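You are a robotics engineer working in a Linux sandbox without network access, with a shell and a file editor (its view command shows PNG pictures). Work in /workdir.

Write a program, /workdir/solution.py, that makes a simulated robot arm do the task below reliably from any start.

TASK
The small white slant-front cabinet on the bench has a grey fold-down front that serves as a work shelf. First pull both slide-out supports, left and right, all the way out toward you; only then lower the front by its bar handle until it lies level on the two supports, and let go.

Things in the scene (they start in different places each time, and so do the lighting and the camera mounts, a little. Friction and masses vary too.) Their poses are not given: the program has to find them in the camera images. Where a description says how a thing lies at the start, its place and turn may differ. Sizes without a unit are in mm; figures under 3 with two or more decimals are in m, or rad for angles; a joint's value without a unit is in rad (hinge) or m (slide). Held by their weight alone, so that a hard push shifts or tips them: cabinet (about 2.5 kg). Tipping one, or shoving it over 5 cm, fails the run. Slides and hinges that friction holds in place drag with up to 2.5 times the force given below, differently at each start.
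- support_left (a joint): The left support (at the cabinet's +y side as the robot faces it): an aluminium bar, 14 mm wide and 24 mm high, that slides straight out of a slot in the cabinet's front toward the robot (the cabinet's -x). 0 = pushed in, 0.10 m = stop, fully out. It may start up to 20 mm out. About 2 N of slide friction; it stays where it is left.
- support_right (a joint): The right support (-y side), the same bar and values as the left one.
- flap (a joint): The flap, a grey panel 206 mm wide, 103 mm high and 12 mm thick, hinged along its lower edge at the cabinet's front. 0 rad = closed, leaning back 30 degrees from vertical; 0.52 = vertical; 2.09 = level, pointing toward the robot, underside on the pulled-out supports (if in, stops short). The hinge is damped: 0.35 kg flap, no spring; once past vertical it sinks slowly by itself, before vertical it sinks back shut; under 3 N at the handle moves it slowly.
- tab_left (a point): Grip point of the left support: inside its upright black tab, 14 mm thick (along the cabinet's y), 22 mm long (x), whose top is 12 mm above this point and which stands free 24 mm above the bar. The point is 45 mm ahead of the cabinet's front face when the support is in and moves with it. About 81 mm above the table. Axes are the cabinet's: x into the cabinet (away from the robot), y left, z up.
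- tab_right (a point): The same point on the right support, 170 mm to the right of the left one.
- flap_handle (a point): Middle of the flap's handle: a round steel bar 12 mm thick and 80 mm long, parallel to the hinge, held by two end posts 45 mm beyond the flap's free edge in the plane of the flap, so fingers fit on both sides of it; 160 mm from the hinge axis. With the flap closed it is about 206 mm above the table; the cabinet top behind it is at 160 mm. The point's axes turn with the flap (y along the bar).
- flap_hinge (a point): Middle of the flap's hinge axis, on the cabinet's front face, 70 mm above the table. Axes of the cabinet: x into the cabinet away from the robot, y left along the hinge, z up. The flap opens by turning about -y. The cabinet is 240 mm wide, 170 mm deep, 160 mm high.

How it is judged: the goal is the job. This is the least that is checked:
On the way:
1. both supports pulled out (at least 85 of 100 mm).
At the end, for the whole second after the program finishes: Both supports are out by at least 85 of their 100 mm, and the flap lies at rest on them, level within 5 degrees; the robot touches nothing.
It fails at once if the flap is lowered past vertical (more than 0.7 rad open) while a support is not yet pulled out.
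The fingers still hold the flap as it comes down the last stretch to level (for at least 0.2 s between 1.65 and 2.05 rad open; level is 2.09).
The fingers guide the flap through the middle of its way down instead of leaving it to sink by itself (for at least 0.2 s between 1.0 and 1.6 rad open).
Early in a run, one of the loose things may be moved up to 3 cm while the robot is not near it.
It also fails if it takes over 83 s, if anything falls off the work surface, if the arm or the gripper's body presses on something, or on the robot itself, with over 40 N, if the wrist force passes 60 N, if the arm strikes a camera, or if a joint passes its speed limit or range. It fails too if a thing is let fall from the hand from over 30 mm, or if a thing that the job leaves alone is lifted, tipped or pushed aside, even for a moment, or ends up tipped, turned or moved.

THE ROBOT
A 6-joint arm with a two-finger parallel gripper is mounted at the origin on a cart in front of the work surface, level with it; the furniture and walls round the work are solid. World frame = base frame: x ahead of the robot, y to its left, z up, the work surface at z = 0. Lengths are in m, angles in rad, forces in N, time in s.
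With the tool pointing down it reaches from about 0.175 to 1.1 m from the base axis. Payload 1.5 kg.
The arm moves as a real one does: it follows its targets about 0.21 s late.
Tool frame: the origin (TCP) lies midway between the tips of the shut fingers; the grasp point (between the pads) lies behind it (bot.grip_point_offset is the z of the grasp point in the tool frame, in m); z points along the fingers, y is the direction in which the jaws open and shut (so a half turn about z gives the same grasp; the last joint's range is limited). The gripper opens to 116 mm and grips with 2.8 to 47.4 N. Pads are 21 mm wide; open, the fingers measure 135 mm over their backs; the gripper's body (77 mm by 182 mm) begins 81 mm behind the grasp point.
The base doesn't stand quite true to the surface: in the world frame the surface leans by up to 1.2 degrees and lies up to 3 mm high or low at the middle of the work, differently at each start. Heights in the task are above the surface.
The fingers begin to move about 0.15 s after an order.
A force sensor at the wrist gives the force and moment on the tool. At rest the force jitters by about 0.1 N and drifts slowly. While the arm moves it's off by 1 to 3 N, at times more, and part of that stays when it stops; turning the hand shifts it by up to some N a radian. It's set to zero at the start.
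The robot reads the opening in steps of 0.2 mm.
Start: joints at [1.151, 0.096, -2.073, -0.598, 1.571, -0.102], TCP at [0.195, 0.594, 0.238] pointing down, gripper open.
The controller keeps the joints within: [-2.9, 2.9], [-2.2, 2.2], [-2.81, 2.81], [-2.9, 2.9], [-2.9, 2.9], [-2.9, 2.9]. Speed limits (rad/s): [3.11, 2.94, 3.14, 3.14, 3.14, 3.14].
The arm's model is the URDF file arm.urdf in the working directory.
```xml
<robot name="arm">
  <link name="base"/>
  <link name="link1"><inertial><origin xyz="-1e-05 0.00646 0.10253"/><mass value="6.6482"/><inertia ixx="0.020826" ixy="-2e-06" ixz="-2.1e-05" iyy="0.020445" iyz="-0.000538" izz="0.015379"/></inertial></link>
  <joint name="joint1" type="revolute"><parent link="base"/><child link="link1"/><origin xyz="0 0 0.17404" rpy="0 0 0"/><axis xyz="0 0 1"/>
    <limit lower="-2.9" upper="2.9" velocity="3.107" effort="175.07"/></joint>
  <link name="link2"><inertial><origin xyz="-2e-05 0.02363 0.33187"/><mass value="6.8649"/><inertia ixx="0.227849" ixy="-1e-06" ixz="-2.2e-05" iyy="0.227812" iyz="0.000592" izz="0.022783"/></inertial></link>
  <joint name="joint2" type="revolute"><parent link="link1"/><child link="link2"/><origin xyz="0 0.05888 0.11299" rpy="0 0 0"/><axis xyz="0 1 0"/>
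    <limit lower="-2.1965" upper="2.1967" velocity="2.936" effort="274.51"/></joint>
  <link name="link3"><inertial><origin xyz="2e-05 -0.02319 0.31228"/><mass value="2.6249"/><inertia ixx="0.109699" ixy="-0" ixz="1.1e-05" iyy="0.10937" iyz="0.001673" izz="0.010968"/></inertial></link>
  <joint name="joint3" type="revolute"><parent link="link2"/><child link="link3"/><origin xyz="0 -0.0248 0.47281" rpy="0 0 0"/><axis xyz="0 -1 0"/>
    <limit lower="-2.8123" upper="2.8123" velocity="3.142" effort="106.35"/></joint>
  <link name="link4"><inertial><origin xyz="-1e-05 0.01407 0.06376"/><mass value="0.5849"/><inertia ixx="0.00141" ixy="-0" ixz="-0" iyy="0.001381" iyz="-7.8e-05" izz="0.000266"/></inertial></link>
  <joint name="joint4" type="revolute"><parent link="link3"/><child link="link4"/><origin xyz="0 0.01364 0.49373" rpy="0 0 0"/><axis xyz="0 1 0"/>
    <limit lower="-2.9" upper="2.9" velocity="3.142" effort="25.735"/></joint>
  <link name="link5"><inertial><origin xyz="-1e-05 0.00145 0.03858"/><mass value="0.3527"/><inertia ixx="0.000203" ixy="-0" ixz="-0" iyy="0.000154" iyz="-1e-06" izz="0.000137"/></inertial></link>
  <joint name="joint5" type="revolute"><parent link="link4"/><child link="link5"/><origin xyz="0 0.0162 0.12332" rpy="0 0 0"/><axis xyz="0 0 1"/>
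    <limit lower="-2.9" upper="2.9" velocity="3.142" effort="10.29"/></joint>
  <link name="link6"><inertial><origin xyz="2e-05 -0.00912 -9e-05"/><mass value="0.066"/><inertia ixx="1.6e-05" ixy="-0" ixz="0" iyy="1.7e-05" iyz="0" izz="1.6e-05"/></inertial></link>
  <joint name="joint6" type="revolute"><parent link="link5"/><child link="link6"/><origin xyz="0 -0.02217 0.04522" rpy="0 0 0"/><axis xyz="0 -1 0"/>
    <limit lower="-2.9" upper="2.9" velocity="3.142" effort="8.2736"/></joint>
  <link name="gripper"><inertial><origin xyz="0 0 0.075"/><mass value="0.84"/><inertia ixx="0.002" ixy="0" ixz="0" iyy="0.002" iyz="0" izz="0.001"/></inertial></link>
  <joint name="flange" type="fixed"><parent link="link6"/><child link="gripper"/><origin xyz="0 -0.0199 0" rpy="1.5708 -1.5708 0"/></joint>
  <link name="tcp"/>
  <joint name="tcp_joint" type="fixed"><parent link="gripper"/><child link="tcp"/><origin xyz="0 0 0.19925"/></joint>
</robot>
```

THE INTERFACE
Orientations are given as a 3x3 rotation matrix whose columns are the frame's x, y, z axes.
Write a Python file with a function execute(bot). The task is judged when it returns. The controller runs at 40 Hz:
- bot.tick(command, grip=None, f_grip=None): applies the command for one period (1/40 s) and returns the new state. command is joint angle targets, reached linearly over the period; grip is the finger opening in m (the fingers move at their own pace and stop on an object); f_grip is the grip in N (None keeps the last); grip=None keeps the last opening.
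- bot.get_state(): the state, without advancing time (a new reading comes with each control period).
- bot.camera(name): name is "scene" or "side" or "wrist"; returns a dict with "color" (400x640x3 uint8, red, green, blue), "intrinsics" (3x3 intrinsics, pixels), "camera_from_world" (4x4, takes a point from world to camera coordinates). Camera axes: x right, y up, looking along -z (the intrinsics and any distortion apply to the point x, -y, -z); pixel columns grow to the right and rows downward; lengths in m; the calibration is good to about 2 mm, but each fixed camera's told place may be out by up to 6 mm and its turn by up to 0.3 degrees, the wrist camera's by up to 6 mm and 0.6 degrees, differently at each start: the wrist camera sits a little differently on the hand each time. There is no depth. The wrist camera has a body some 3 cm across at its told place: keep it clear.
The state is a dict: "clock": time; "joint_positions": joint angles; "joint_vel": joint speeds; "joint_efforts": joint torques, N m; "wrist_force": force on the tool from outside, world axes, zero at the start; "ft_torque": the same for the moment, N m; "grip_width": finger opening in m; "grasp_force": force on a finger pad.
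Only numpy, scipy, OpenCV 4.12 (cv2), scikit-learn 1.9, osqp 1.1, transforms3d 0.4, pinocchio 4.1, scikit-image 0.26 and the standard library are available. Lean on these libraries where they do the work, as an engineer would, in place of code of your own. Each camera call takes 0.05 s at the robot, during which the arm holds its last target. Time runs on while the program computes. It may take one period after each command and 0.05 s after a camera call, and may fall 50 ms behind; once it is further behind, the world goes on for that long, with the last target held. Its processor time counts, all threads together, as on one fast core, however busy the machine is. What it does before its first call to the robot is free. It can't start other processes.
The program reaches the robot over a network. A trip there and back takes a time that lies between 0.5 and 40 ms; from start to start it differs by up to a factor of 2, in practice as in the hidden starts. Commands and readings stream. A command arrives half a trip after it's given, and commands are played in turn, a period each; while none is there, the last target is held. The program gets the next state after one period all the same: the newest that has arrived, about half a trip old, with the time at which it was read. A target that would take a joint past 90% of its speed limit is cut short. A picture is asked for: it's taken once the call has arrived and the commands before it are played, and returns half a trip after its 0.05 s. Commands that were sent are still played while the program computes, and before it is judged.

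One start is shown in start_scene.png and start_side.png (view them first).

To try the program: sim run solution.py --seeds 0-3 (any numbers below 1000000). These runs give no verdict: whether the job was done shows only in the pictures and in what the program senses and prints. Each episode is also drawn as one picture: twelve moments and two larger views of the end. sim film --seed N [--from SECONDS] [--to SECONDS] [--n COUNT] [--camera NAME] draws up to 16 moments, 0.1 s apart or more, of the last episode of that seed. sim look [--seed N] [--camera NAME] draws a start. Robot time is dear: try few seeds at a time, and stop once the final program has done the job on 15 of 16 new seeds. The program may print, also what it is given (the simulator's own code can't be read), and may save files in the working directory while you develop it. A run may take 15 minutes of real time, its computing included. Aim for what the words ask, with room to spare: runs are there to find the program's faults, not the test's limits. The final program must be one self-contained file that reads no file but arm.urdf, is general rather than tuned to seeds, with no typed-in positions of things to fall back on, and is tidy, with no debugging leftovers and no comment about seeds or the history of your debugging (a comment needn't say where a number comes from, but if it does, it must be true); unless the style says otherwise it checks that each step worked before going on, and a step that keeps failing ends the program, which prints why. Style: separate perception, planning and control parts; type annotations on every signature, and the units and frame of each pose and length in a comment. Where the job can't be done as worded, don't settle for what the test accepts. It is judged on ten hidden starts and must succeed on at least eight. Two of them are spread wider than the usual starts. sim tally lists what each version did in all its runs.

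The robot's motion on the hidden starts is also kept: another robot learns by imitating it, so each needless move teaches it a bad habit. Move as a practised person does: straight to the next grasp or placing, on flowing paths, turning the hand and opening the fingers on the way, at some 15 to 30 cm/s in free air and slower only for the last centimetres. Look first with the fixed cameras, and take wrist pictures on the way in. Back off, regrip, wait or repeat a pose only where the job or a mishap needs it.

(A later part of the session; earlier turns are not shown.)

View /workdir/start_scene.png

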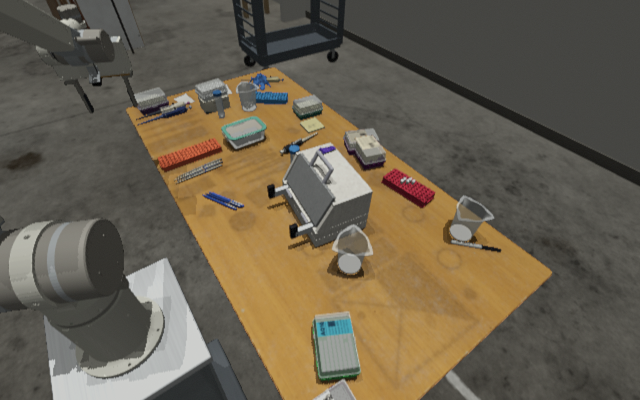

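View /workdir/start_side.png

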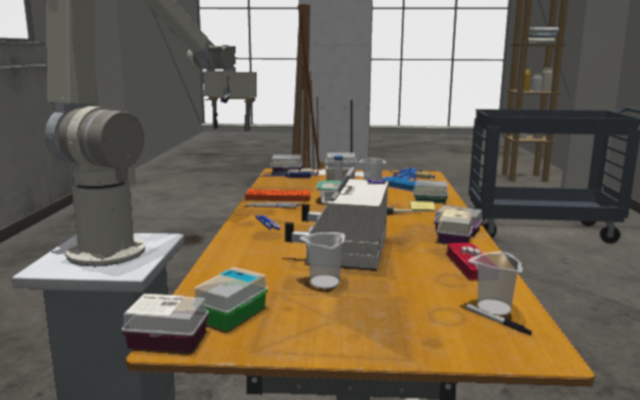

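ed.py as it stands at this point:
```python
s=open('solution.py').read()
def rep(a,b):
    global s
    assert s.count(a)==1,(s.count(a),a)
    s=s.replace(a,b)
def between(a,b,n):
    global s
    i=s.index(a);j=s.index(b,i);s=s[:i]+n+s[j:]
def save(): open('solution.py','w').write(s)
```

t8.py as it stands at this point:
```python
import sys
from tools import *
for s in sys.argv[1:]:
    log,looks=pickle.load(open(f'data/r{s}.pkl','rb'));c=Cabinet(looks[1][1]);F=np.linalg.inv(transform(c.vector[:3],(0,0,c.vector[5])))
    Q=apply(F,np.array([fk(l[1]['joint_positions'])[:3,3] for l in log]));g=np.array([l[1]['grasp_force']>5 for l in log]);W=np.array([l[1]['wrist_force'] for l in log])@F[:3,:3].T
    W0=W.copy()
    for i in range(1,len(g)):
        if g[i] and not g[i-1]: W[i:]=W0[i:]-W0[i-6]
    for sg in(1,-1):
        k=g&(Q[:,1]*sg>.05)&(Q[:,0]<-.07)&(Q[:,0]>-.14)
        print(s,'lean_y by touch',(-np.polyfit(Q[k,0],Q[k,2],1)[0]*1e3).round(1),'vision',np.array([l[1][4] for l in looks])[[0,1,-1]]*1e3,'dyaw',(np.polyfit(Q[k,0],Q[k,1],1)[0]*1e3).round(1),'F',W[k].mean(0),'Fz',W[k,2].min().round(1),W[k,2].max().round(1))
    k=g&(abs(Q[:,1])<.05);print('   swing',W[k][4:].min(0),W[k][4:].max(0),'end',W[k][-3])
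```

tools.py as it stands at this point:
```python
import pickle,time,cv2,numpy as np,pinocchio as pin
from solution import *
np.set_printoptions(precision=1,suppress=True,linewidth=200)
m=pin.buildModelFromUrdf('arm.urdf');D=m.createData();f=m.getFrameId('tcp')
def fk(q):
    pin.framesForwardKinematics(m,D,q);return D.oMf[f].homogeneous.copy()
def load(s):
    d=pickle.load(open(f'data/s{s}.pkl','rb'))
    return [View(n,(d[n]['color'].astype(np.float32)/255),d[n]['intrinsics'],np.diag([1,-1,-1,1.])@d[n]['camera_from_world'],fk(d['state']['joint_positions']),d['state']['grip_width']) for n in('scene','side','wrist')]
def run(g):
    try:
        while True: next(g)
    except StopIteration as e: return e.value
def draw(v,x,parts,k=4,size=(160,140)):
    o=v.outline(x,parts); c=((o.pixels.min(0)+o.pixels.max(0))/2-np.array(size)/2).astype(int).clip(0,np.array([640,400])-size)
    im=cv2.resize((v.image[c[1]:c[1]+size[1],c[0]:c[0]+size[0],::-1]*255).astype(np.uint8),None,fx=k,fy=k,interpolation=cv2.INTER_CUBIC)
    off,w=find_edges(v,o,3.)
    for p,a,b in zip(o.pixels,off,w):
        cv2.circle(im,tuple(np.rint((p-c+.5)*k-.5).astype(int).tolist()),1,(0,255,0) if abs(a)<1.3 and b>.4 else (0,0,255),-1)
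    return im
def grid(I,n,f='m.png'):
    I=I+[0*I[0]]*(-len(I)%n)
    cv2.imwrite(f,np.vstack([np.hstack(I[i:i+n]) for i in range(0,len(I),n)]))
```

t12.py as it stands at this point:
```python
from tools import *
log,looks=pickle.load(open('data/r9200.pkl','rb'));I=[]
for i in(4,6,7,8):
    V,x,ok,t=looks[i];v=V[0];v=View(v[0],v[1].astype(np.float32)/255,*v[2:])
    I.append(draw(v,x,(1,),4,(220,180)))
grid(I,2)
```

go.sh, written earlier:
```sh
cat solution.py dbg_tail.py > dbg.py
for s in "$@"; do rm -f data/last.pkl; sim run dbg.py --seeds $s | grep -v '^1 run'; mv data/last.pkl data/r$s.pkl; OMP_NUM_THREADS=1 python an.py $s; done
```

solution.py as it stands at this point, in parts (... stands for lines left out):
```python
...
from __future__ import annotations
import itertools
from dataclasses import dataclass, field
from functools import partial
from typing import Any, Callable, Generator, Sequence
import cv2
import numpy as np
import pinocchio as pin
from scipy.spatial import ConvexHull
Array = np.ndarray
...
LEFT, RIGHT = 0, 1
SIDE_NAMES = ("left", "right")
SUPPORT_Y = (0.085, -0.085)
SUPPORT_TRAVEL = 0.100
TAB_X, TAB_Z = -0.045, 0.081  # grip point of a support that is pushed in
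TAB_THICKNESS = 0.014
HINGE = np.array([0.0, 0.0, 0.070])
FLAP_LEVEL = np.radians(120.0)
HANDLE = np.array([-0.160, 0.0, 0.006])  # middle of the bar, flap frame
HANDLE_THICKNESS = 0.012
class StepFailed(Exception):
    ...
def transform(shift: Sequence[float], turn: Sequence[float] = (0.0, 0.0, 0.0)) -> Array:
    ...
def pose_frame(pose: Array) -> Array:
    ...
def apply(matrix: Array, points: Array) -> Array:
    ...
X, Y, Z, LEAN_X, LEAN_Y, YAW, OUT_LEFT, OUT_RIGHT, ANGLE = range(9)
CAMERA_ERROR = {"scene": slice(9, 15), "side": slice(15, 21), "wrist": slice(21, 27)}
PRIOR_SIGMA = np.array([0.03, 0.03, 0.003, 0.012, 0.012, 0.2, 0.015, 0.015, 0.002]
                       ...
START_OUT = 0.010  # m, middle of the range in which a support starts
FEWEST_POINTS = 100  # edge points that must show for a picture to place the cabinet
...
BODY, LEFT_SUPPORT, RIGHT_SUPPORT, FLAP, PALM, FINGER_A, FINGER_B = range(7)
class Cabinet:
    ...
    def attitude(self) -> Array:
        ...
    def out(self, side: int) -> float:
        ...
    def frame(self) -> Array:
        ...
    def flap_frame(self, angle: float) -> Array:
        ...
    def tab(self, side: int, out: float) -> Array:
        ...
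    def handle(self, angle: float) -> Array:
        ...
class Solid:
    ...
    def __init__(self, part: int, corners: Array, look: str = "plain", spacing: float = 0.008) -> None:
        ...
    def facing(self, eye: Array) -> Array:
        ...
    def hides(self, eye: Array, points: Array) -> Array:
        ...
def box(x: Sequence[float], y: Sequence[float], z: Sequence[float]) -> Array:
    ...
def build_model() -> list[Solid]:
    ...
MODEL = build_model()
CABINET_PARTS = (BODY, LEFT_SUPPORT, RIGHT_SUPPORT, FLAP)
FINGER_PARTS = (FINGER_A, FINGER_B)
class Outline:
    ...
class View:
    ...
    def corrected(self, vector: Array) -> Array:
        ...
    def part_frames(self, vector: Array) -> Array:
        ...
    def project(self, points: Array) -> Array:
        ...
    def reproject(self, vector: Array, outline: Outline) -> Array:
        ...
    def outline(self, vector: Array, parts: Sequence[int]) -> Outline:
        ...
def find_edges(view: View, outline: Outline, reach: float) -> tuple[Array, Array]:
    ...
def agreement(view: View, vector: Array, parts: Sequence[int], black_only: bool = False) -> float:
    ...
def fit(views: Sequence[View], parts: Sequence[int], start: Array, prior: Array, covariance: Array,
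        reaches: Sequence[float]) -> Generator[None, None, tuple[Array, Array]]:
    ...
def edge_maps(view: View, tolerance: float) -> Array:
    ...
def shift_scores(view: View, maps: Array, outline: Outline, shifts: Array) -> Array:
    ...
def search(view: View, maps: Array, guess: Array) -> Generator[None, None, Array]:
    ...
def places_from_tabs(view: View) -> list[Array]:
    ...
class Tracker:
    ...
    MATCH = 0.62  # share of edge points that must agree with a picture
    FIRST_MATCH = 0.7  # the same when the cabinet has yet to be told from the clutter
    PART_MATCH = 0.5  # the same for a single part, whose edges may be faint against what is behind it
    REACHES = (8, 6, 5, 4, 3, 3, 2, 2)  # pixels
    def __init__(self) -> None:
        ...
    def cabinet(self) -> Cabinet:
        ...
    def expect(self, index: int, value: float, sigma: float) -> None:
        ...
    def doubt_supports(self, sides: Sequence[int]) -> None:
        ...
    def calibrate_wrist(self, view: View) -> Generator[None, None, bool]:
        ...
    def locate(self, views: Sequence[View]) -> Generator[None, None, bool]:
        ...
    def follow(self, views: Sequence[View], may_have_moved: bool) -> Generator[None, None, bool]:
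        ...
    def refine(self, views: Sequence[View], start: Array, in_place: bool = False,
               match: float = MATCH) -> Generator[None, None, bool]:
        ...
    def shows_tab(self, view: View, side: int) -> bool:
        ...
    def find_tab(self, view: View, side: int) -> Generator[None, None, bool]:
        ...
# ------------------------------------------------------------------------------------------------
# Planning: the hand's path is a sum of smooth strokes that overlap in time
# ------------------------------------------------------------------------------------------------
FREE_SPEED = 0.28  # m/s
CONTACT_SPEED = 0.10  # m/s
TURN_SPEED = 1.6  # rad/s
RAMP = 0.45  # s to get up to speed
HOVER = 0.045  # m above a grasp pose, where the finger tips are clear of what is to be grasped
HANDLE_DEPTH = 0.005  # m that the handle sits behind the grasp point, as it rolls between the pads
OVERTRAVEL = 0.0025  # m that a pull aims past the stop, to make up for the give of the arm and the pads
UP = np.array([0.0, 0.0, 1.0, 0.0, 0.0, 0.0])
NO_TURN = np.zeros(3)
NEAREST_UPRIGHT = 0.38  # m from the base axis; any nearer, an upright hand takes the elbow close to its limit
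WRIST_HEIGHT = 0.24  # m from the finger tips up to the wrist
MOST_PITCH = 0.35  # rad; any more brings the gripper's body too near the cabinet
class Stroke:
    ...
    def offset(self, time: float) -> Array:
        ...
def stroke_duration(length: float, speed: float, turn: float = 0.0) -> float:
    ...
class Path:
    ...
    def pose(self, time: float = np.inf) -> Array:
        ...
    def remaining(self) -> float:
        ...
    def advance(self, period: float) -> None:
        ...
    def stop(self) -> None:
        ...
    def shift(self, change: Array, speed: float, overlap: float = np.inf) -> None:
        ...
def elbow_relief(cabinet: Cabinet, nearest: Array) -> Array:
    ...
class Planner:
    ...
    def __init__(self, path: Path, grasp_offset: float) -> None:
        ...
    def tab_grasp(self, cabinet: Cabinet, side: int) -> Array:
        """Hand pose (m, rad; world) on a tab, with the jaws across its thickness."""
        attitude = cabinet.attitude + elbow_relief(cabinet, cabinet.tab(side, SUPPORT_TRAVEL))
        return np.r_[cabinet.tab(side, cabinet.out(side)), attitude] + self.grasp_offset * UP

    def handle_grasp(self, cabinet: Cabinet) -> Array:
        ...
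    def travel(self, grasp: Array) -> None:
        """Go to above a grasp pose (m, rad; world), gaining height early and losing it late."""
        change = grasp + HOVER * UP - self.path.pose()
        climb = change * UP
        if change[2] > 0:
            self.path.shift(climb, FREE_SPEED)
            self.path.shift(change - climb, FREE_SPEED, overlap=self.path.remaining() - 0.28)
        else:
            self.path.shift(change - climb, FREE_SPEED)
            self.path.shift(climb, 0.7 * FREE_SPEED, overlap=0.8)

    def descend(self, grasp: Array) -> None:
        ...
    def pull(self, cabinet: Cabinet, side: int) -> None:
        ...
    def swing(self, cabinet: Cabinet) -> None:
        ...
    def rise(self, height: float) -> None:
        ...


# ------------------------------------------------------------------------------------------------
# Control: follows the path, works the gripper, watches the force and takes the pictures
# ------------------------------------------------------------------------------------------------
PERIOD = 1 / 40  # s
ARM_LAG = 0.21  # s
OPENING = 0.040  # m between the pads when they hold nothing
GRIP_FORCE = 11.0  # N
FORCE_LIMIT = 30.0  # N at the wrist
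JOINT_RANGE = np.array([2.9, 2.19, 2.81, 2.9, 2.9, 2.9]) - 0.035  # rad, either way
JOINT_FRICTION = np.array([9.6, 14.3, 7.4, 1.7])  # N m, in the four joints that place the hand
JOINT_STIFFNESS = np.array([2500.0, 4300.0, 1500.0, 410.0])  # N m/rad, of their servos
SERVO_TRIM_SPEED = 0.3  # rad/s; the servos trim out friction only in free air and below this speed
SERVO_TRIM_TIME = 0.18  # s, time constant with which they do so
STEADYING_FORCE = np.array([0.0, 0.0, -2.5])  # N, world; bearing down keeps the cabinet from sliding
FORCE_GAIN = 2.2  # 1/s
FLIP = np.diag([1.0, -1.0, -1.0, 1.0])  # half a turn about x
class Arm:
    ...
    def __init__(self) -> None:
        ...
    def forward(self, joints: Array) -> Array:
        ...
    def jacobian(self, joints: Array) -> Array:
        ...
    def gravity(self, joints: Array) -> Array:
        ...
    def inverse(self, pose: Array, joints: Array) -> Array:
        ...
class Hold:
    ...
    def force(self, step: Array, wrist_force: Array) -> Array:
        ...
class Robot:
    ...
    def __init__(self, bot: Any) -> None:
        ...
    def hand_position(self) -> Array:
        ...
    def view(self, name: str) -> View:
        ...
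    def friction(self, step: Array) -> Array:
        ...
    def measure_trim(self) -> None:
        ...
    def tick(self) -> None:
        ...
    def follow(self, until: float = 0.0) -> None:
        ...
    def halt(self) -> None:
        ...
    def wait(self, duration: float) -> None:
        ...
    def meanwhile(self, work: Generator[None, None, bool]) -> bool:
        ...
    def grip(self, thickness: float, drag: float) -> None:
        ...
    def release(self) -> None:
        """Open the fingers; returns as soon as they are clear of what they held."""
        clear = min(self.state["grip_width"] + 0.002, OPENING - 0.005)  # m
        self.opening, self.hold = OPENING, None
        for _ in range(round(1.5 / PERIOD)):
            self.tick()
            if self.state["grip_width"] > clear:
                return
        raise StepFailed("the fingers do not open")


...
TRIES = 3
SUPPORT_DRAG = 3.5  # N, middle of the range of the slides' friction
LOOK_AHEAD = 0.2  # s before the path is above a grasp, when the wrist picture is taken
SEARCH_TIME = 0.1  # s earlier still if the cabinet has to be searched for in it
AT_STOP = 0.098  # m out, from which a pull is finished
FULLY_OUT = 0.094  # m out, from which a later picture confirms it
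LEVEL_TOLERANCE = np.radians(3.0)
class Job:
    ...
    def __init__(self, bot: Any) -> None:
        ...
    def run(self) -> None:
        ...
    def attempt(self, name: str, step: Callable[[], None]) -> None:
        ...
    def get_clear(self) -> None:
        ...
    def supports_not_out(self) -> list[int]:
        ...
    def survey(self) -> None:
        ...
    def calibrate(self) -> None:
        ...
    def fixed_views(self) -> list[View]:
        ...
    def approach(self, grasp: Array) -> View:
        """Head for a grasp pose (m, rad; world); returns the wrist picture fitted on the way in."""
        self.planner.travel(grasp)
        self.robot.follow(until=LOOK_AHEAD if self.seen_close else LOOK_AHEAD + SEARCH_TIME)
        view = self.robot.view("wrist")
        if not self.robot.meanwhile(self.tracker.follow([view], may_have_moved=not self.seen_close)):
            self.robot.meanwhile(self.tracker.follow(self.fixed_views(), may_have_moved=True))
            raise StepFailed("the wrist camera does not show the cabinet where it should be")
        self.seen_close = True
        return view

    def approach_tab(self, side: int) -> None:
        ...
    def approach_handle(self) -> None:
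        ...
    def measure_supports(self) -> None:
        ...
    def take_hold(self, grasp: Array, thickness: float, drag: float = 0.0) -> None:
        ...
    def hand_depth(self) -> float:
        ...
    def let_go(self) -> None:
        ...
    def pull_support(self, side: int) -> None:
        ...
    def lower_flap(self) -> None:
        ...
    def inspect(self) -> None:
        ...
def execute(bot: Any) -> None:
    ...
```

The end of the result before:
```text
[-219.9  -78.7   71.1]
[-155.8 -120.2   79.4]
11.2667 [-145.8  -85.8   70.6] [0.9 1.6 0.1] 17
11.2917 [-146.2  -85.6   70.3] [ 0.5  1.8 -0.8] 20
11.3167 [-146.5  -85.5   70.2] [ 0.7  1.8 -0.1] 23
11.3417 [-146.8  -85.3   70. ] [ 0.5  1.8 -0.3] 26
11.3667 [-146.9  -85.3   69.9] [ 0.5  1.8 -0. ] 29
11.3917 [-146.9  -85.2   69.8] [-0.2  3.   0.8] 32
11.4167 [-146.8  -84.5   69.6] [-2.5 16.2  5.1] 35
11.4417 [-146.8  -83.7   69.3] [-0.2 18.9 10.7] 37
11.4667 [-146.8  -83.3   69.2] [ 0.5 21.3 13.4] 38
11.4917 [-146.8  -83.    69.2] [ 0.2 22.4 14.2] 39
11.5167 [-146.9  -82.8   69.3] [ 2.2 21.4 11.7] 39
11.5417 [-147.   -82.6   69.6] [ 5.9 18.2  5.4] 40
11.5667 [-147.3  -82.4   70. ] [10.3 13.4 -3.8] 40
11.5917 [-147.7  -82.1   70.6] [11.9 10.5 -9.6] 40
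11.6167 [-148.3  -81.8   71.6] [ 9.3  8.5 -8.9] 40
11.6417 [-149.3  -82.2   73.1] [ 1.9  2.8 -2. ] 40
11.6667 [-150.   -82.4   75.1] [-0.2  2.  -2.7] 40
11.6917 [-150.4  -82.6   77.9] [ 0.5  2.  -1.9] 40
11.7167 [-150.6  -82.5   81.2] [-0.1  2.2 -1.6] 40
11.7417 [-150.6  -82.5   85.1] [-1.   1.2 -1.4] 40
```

```bash
cd /workdir; grep -c TAB_RAISE solution.py; python - <<'E'
from ed import *
rep("HANDLE_DEPTH = 0.005","TAB_RAISE = 0.009  # m above its grip point that a tab is held, so the finger tips pass over low clutter\nHANDLE_DEPTH = 0.005")
rep("attitude] + self.grasp_offset * UP","attitude] + (self.grasp_offset + TAB_RAISE) * UP")
rep("OPENING = 0.040  # m between the pads when they hold nothing","OPENING = 0.040  # m between the pads on the way to a grasp\nRELEASE_GAP = 0.014  # m by which the fingers open to let go")
rep('"""Open the fingers; returns','"""Open the fingers a little; returns')
rep('''        clear = min(self.state["grip_width"] + 0.002, OPENING - 0.005)  # m
        self.opening, self.hold = OPENING, None
''','''        self.opening, self.hold = min(self.state["grip_width"] + RELEASE_GAP, OPENING), None
        clear = self.opening - RELEASE_GAP + 0.002  # m
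''')
rep('''        self.robot.follow(until=LOOK_AHEAD if self.seen_close else LOOK_AHEAD + SEARCH_TIME)
''','''        look = LOOK_AHEAD if self.seen_close else LOOK_AHEAD + SEARCH_TIME
        self.robot.follow(until=max(self.robot.path.remaining() - LIFT_OFF_TIME, look))
        self.robot.opening = OPENING
        self.robot.follow(until=look)
''')
rep("self.path.remaining() - 0.28)","self.path.remaining() - LIFT_OFF_TIME)")
rep("HOVER = 0.045","LIFT_OFF_TIME = 0.28  # s of rising after which the finger tips are clear of a tab\nHOVER = 0.045")
save()
E
python t10.py | grep -c reach; sh go.sh 301; python t8.py 301
```

View /workdir/m2.png

```text
0
0
seed 301: ran (20.88 s, 0.19 s of it while the program computed)
  peaks (forces smoothed over 0.04 s; joint_speed as a share of its limit): {'wrist_N': 11.32, 'joint_speed': 0.61}
  printed:
    Done: the supports are out by 100.9 and 99.7 mm and the flap is 0.2 degrees from level.
seed 301 drawn, picture: /workdir/pics/film_55_301.png
    0.0 True [ 592.5 -149.3   -2.1    3.     7.7   43.9   20.6    9.9   -0.5] [0.88, 0.87] tabs [1.0, 0.92] flap [0.7, 0.82] 424
    3.6 True [ 591.8 -150.4   -5.     2.     6.9   45.3   20.5    9.8   -0.3] [0.93] tabs [0.96, 1.0] flap [0.92] 249
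    5.3 True [ 591.7 -150.4   -5.1    1.8    7.4   45.    20.9    9.8   -0.5] [0.85, 0.85] tabs [1.0, 1.0] flap [0.82, 0.67] 411
    6.3 True [ 591.8 -150.2   -5.2    2.1    7.2   43.5   99.2    9.7   -0.9] [0.87, 0.86] tabs [1.0, 0.89] flap [0.83, 0.68] 433
    8.1 True [ 592.2 -150.5   -4.5    2.1    7.5   43.7  101.1    9.7   -1. ] [0.96] tabs [1.0, 0.96] flap [1.0] 214
   10.8 True [ 591.5 -150.2   -4.8    2.     7.6   42.9  101.3   98.1   -1.2] [0.89, 0.8] tabs [1.0, 0.89] flap [0.81, 0.6] 444
   12.9 True [ 592.2 -150.8   -5.     1.4    7.8   42.9  101.2  101.2   -0.9] [0.91] tabs [1.0, 0.79] flap [0.89] 341
   19.3 True [ 591.  -151.2   -4.1    0.7    8.5   43.7  100.9   99.7 2091. ] [0.9, 0.85, 0.86] tabs [0.75, 0.97] flap [0.91, 0.65, 0.97] 207
  cam [-0.8  3.9  1.   0.6 -5.4 -1.7] Fmax [10.1  7.4 10.2]
301 lean_y by touch 16.2 vision [7.7 6.9 8.5] dyaw 2.0 F [ 5.1 -0.4  5.5] Fz 4.1 6.8
301 lean_y by touch 15.9 vision [7.7 6.9 8.5] dyaw 1.6 F [5.4 1.4 6.4] Fz 4.8 7.9
   swing [-5.6 -3.  -0.6] [6.5 6.1 9.9] end [-5.1  2.7  9.9]
Traceback (most recent call last):
  File "/workdir/t10.py", line 24, in <module>
    try:print(x,y,yaw,*sim(x,y,yaw))
                       ~~~^^^^^^^^^
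  File "/workdir/t10.py", line 18, in sim
    pl.travel(pl.tab_grasp(c,s));go(.3);pl.descend(pl.tab_grasp(c,s));go();pl.pull(c,s);go(0,False);v[6+s]=.1
                                 ~~^^^^
  File "/workdir/t10.py", line 10, in go
    Q.append(a.inverse(P.advance(PERIOD),Q[-1]))
             ~~~~~~~~~^^^^^^^^^^^^^^^^^^^^^^^^^
  File "/workdir/solution.py", line 656, in inverse
    goal = pose_frame(pose) @ FLIP
           ~~~~~~~~~~^^^^^^
  File "/workdir/solution.py", line 56, in pose_frame
    return transform(pose[:3], (pose[3], pose[4], 0.0)) @ transform((0.0, 0.0, 0.0), (0.0, 0.0, pose[5]))
                     ~~~~^^^^
TypeError: 'NoneType' object is not subscriptable
```

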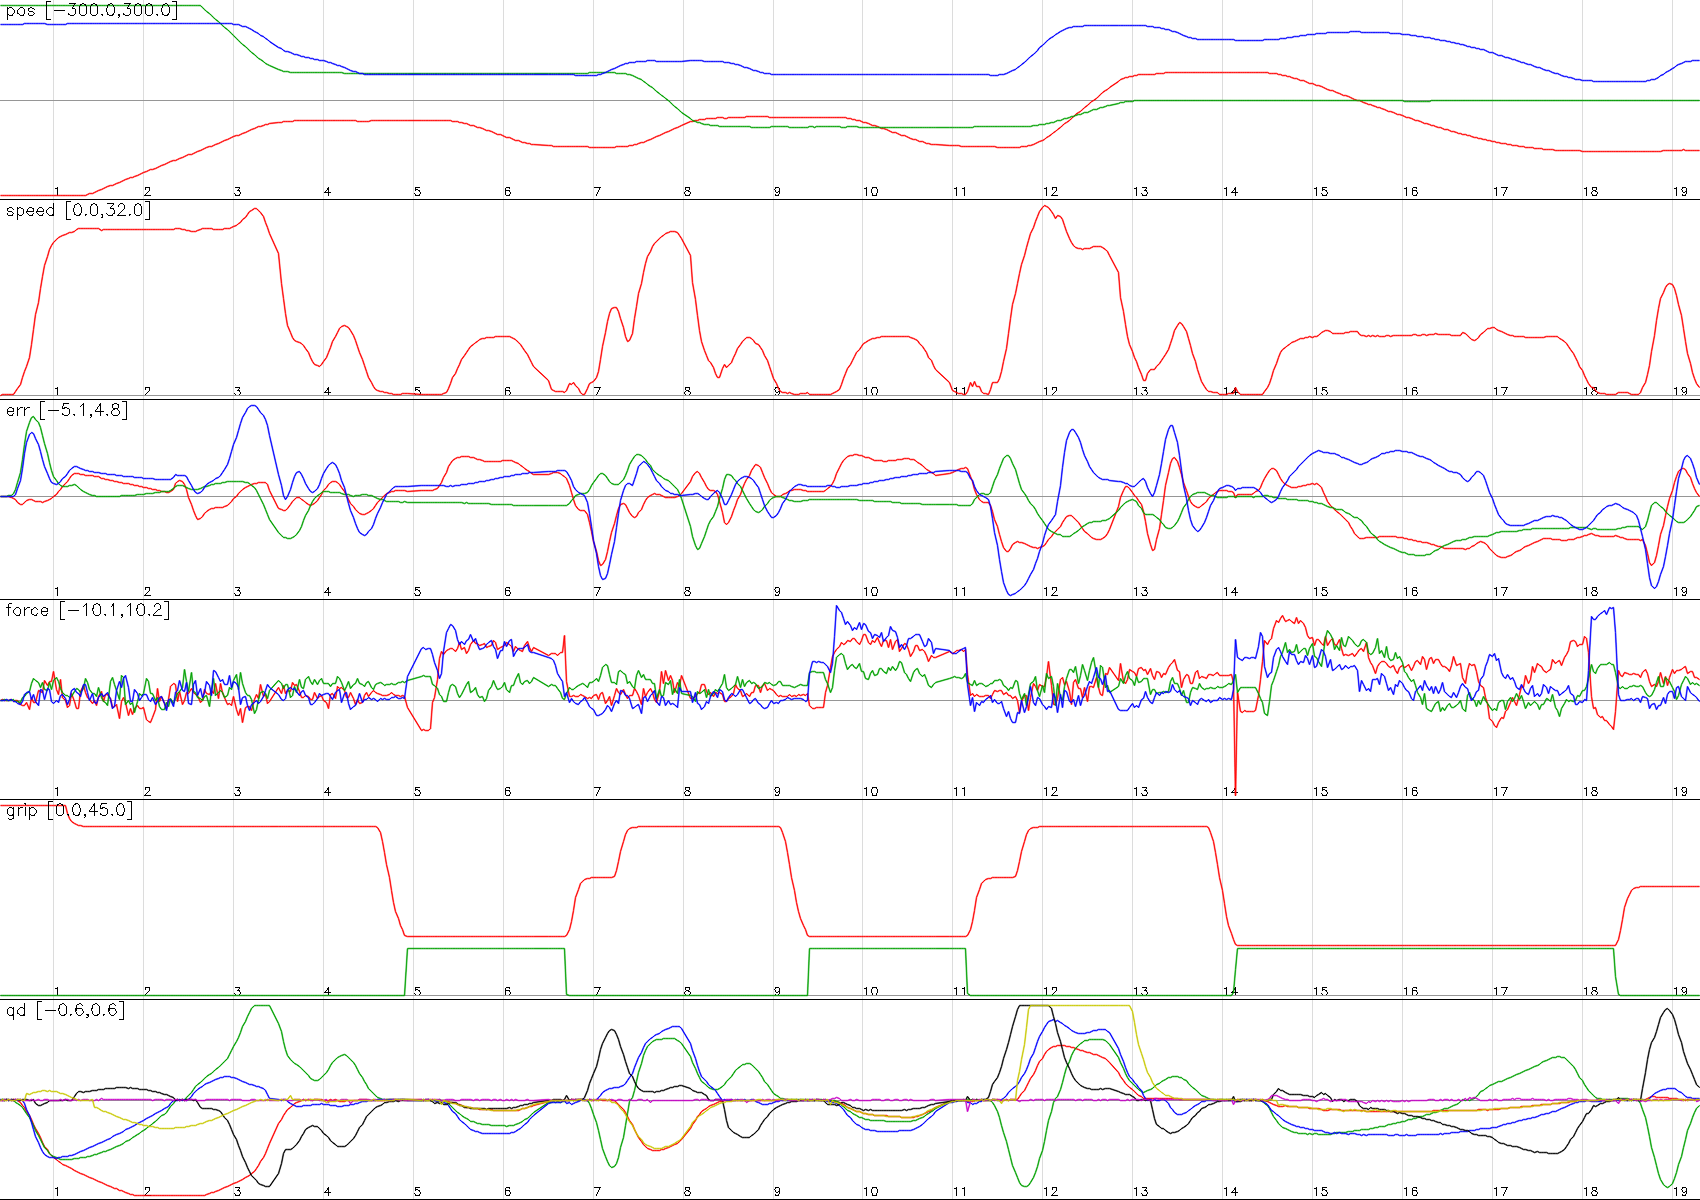

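```bash
cd /workdir; sed -i 's/Q.append(a.inverse(P.advance(PERIOD),Q\[-1\]))/P.advance(PERIOD);Q.append(a.inverse(P.pose(P.time),Q[-1]))/' t10.py; python t10.py | grep reach; for r in 400-403 404-407; do sim run solution.py --seeds $r | grep -v -e drawn -e printed | sed 's/peaks (.*): //'; done
```

```text
0.44 0 0.8 the path leaves the arm's reach
seed 400: ran (19.55 s, 0.12 s of it while the program computed)
  {'wrist_N': 10.64, 'joint_speed': 0.47}
    Done: the supports are out by 99.7 and 100.9 mm and the flap is -0.3 degrees from level.
seed 401: ran (20.2 s, 0.2 s of it while the program computed)
  {'wrist_N': 9.66, 'joint_speed': 0.61}
    Done: the supports are out by 101.1 and 99.9 mm and the flap is -0.8 degrees from level.
seed 402: ran (20.36 s, 0.12 s of it while the program computed)
  {'wrist_N': 12.12, 'joint_speed': 0.6}
    Done: the supports are out by 100.7 and 99.5 mm and the flap is -0.2 degrees from level.
seed 403: ran (20.22 s, 0.1 s of it while the program computed)
  {'wrist_N': 10.61, 'joint_speed': 0.6}
    Done: the supports are out by 99.6 and 99.4 mm and the flap is -0.4 degrees from level.
4 run
seed 404: ran (20.11 s, 0.12 s of it while the program computed)
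  {'wrist_N': 9.98, 'joint_speed': 0.44}
    Done: the supports are out by 100.3 and 100.9 mm and the flap is -0.2 degrees from level.
seed 405: ran (21.77 s, 0.11 s of it while the program computed)
  {'wrist_N': 12.6, 'joint_speed': 0.64}
    pulling out the right support: the wrist camera does not show the right tab
    Done: the supports are out by 101.2 and 98.9 mm and the flap is -1.1 degrees from level.
seed 406: ran (20.82 s, 0.09 s of it while the program computed)
  {'wrist_N': 13.27, 'joint_speed': 0.6}
    Done: the supports are out by 100.4 and 99.5 mm and the flap is -0.2 degrees from level.
seed 407: ran (20.29 s, 0.08 s of it while the program computed)
  {'wrist_N': 12.8, 'joint_speed': 0.62}
    Done: the supports are out by 100.3 and 98.3 mm and the flap is 0.6 degrees from level.
4 run
```

```bash
cd /workdir; sh go.sh 405; cat > t12.py <<'E'
from tools import *
log,looks=pickle.load(open('data/r405.pkl','rb'));I=[]
for V,x,ok,t in looks:
    v=V[0]
    if v[0]=='wrist' and 6<t<10:
        v=View(v[0],v[1].astype(np.float32)/255,*v[2:]);I.append(draw(v,x,(2,),4,(200,180)))
        o=v.outline(x,(2,));a,w=find_edges(v,o,4);print(a[o.black],w[o.black]*10)
grid(I,2)
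E
python t12.py
```

View /workdir/m.png

```text
seed 405: ran (21.85 s, 0.19 s of it while the program computed)
  peaks (forces smoothed over 0.04 s; joint_speed as a share of its limit): {'wrist_N': 12.6, 'joint_speed': 0.64}
  printed:
    pulling out the right support: the wrist camera does not show the right tab
    Done: the supports are out by 101.2 and 98.9 mm and the flap is -1.1 degrees from level.
seed 405 drawn, picture: /workdir/pics/film_64_405.png
    0.0 True [ 519.7 -104.2   -2.3    5.9  -16.1  205.5    7.1    1.5   -0.1] [0.88, 0.82] tabs [1.0, 0.89] flap [0.76, 0.72] 416
    3.4 True [ 518.1 -103.6   -5.     4.1  -18.4  201.2    6.8    1.6   -0.1] [0.94] tabs [0.93, 1.0] flap [0.96] 246
    5.0 True [ 518.6 -103.3   -4.7    4.3  -19.3  206.6    7.4    1.6   -0.4] [0.83, 0.86] tabs [1.0, 0.78] flap [0.76, 0.68] 399
    6.2 True [ 518.8 -103.3   -4.7    4.7  -19.5  209.2   99.8    1.6   -0.7] [0.85, 0.87] tabs [0.84, 0.92] flap [0.78, 0.74] 440
    8.0 True [ 520.5 -104.2   -3.1    5.4  -20.   206.6  102.7    1.3   -0.8] [0.71] tabs [1.0, 0.32] flap [0.7] 213
    8.8 True [ 519.  -102.4   -4.4    4.8  -19.5  211.   102.9    2.7   -0.7] [0.96] tabs [0.0, 1.0] flap [0.97] 218
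   11.5 True [ 518.6 -103.5   -4.5    5.1  -19.5  209.4  102.3   96.6   -0.9] [0.81, 0.86] tabs [1.0, 0.54] flap [0.75, 0.79] 457
   13.6 True [ 520.2 -100.5   -3.1    5.9  -20.8  207.2  102.2  100.4   -0.6] [0.76] tabs [0.25, 0.86] flap [0.68] 335
   13.8 True [ 518.8 -103.6   -3.6    6.1  -20.8  209.7  101.2  100.3   -0.8] [0.83, 0.92] tabs [0.86, 0.75] flap [0.75, 0.8] 494
   20.3 True [ 518.6 -102.5   -3.3    6.5  -21.4  206.9  101.2   98.9 2114.1] [0.9, 0.91, 0.89] tabs [0.78, 1.0] flap [0.92, 0.91, 0.92] 209
  cam [ 1.7  2.  -2.1 -1.7  0.1  6. ] Fmax [ 8.8  9.  11.5]
[-4.  -3.  -3.1  0.6 -0.3  0.3  0.  -0.4 -1.   1.6 -3.8  2.7 -0.5  0.4  0.2  0.4  0.8  0.5  0.4  0.3  0.   1.7 -0.6 -0.6  0.7  0.1 -0.   0.1] [ 0.   7.2  6.4  4.5  2.5  5.8 10.  10.  10.   9.6  0.   2.7  2.4  3.6  3.1  3.1  2.8  2.8  3.3  3.1  2.9  3.9  2.5  3.3  3.5  4.   5.8  6.6]
[ 1.2  1.5  1.2  0.5  0.3 -0.7  1.2  1.2  1.2  0.6 -0.7 -0.1  0.3  0.8  1.   1.   0.1  0.   0.3  0.5  1.3  1.   1.2] [ 8.   7.7  7.2  7.6  7.7  6.3  9.2 10.  10.  10.   5.3  6.9  7.5  7.6  9.2 10.  10.  10.  10.  10.  10.  10.  10. ]
```

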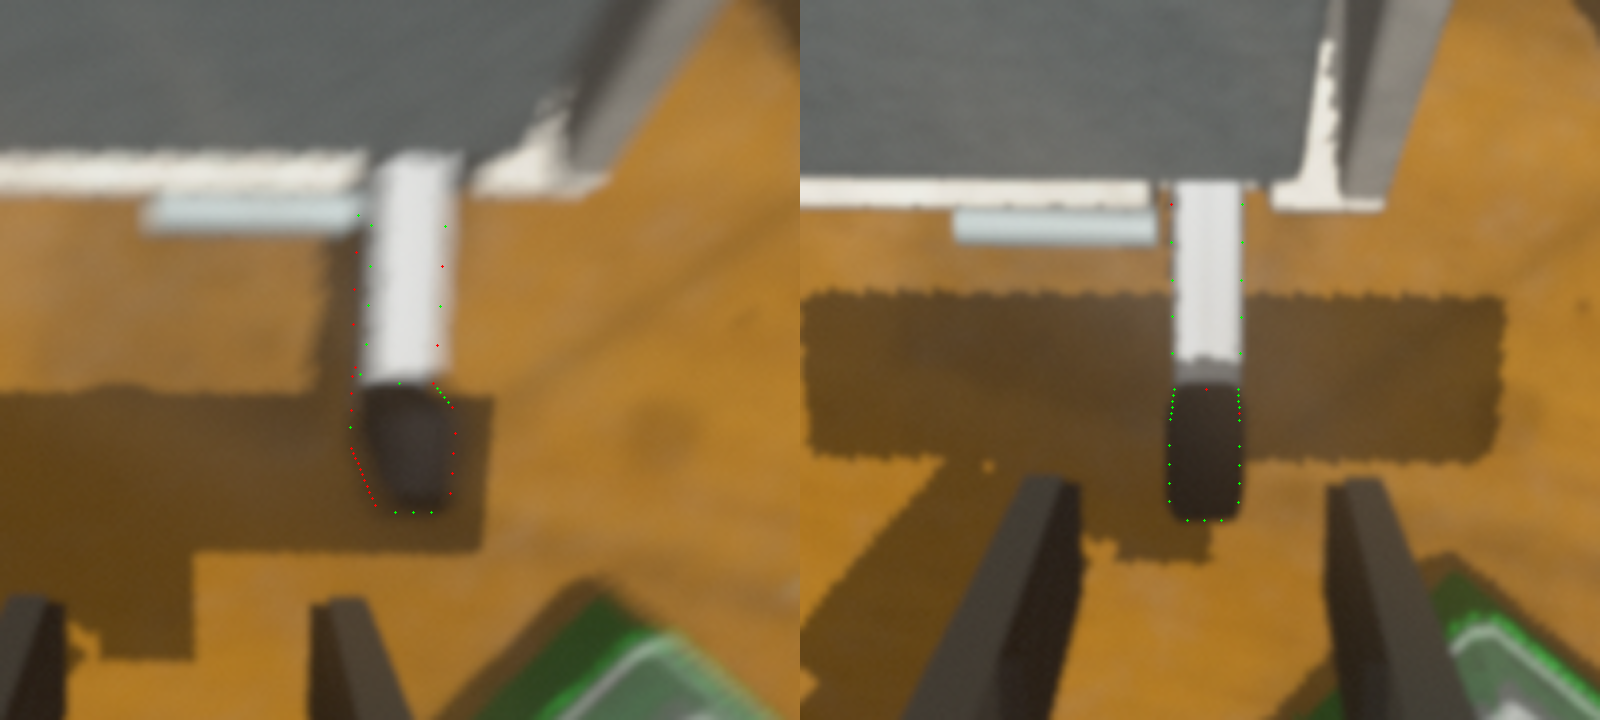

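```bash
cd /workdir; for r in 408-411 412-415; do sim run solution.py --seeds $r | grep -v -e drawn -e printed | sed 's/peaks (.*): //'; done; sim tally | tail -3; python - <<'E'
from tools import *
import glob,ast
grid([cv2.imread(sorted(glob.glob(f'pics/film_*_{s}.png'))[0])[790:1050,720:1120] for s in range(400,416)],4)
for n in ast.walk(ast.parse(open('solution.py').read())):
    if isinstance(n,ast.FunctionDef) and (n.returns is None or any(a.annotation is None and a.arg!='self' for a in n.args.args)):print('untyped',n.name)
E
awk 'length>120' solution.py
```

View /workdir/m.png

```text
seed 408: ran (20.19 s, 0.13 s of it while the program computed)
  {'wrist_N': 10.55, 'joint_speed': 0.5}
    Done: the supports are out by 101.0 and 100.7 mm and the flap is 0.1 degrees from level.
seed 409: ran (20.37 s, 0.12 s of it while the program computed)
  {'wrist_N': 8.49, 'joint_speed': 0.44}
    Done: the supports are out by 100.7 and 100.6 mm and the flap is -0.1 degrees from level.
seed 410: ran (20.45 s, 0.1 s of it while the program computed)
  {'wrist_N': 10.55, 'joint_speed': 0.45}
    Done: the supports are out by 100.4 and 101.1 mm and the flap is 0.4 degrees from level.
seed 411: ran (20.37 s, 0.12 s of it while the program computed)
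  {'wrist_N': 9.61, 'joint_speed': 0.45}
    Done: the supports are out by 100.6 and 101.1 mm and the flap is -0.6 degrees from level.
4 run
seed 412: ran (20.32 s, 0.11 s of it while the program computed)
  {'wrist_N': 10.5, 'joint_speed': 0.59}
    Done: the supports are out by 100.8 and 99.7 mm and the flap is -0.6 degrees from level.
seed 413: ran (20.54 s, 0.12 s of it while the program computed)
  {'wrist_N': 8.29, 'joint_speed': 0.45}
    Done: the supports are out by 99.4 and 101.2 mm and the flap is -0.1 degrees from level.
seed 414: ran (20.19 s, 0.17 s of it while the program computed)
  {'wrist_N': 12.49, 'joint_speed': 0.62}
    Done: the supports are out by 100.6 and 99.2 mm and the flap is 0.6 degrees from level.
seed 415: ran (20.18 s, 0.16 s of it while the program computed)
  {'wrist_N': 9.31, 'joint_speed': 0.6}
    Done: the supports are out by 100.9 and 99.6 mm and the flap is -0.4 degrees from level.
4 run
version 17, solution.py: 8 runs, on seeds 300-307; peak wrist force 22 N, highest fall 0 mm, largest shift of a thing to be left alone 0 mm
version 18, dbg.py: 2 runs, on seeds 301,405; peak wrist force 13 N, highest fall 0 mm, largest shift of a thing to be left alone 0 mm
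version 19, solution.py as it stands: 16 runs, on seeds 400-415; peak wrist force 13 N, highest fall 0 mm, largest shift of a thing to be left alone 0 mm
```

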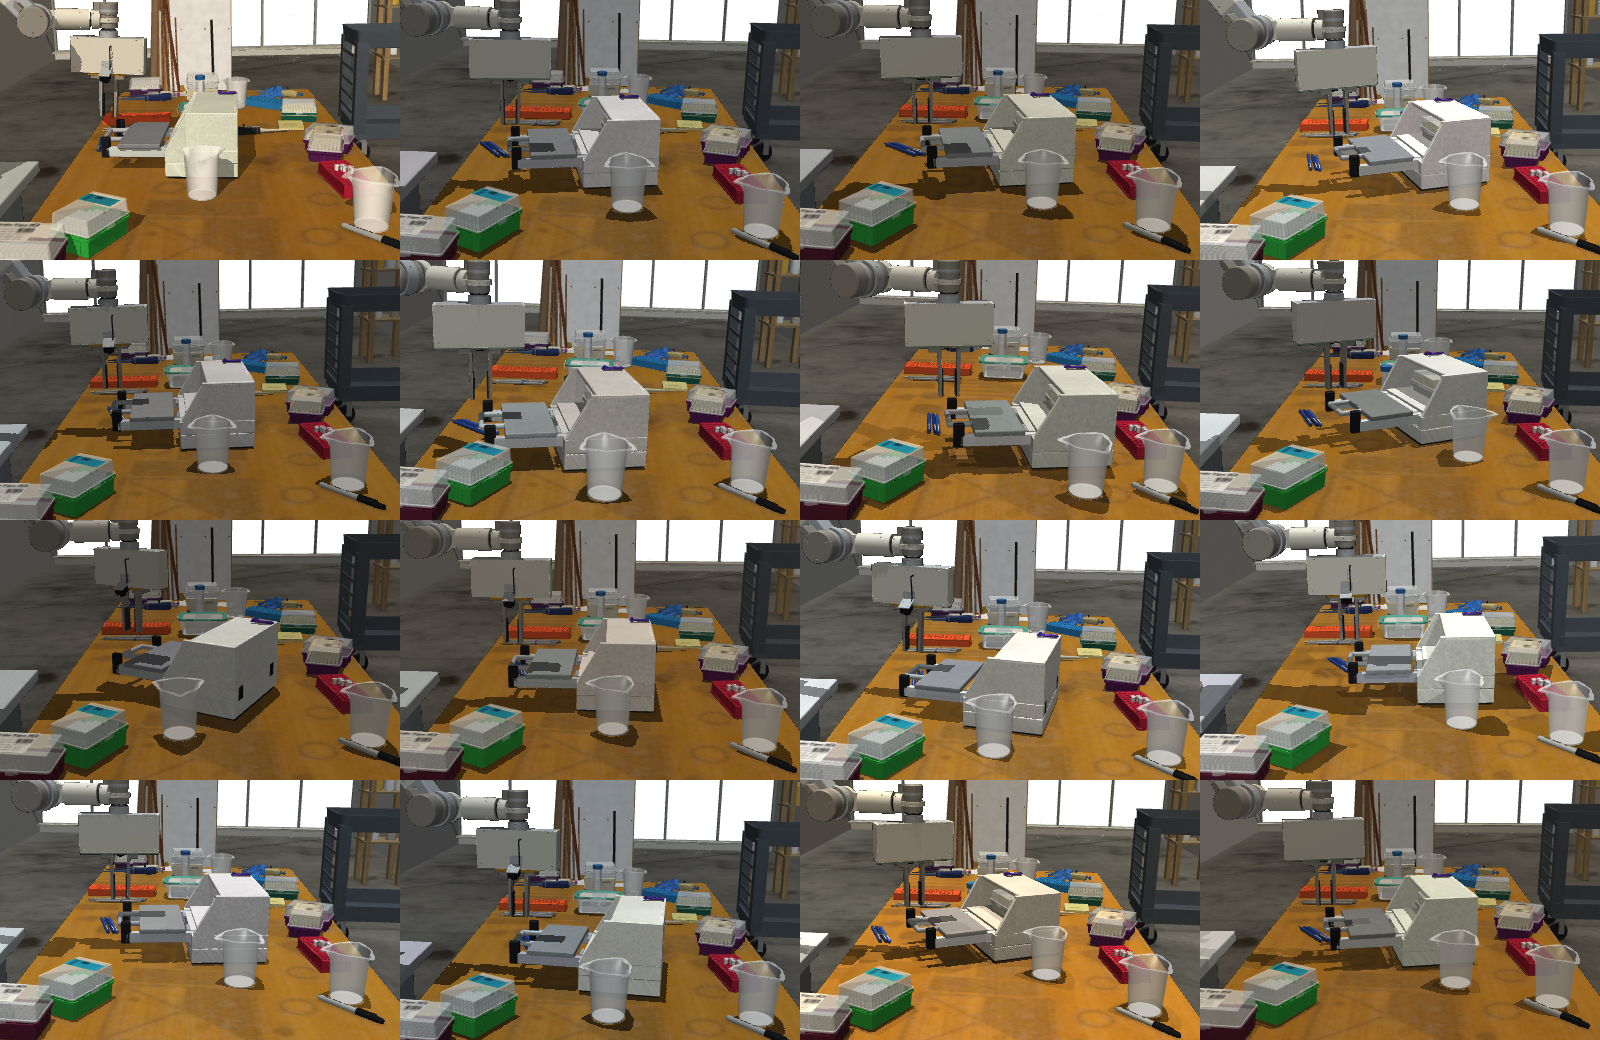

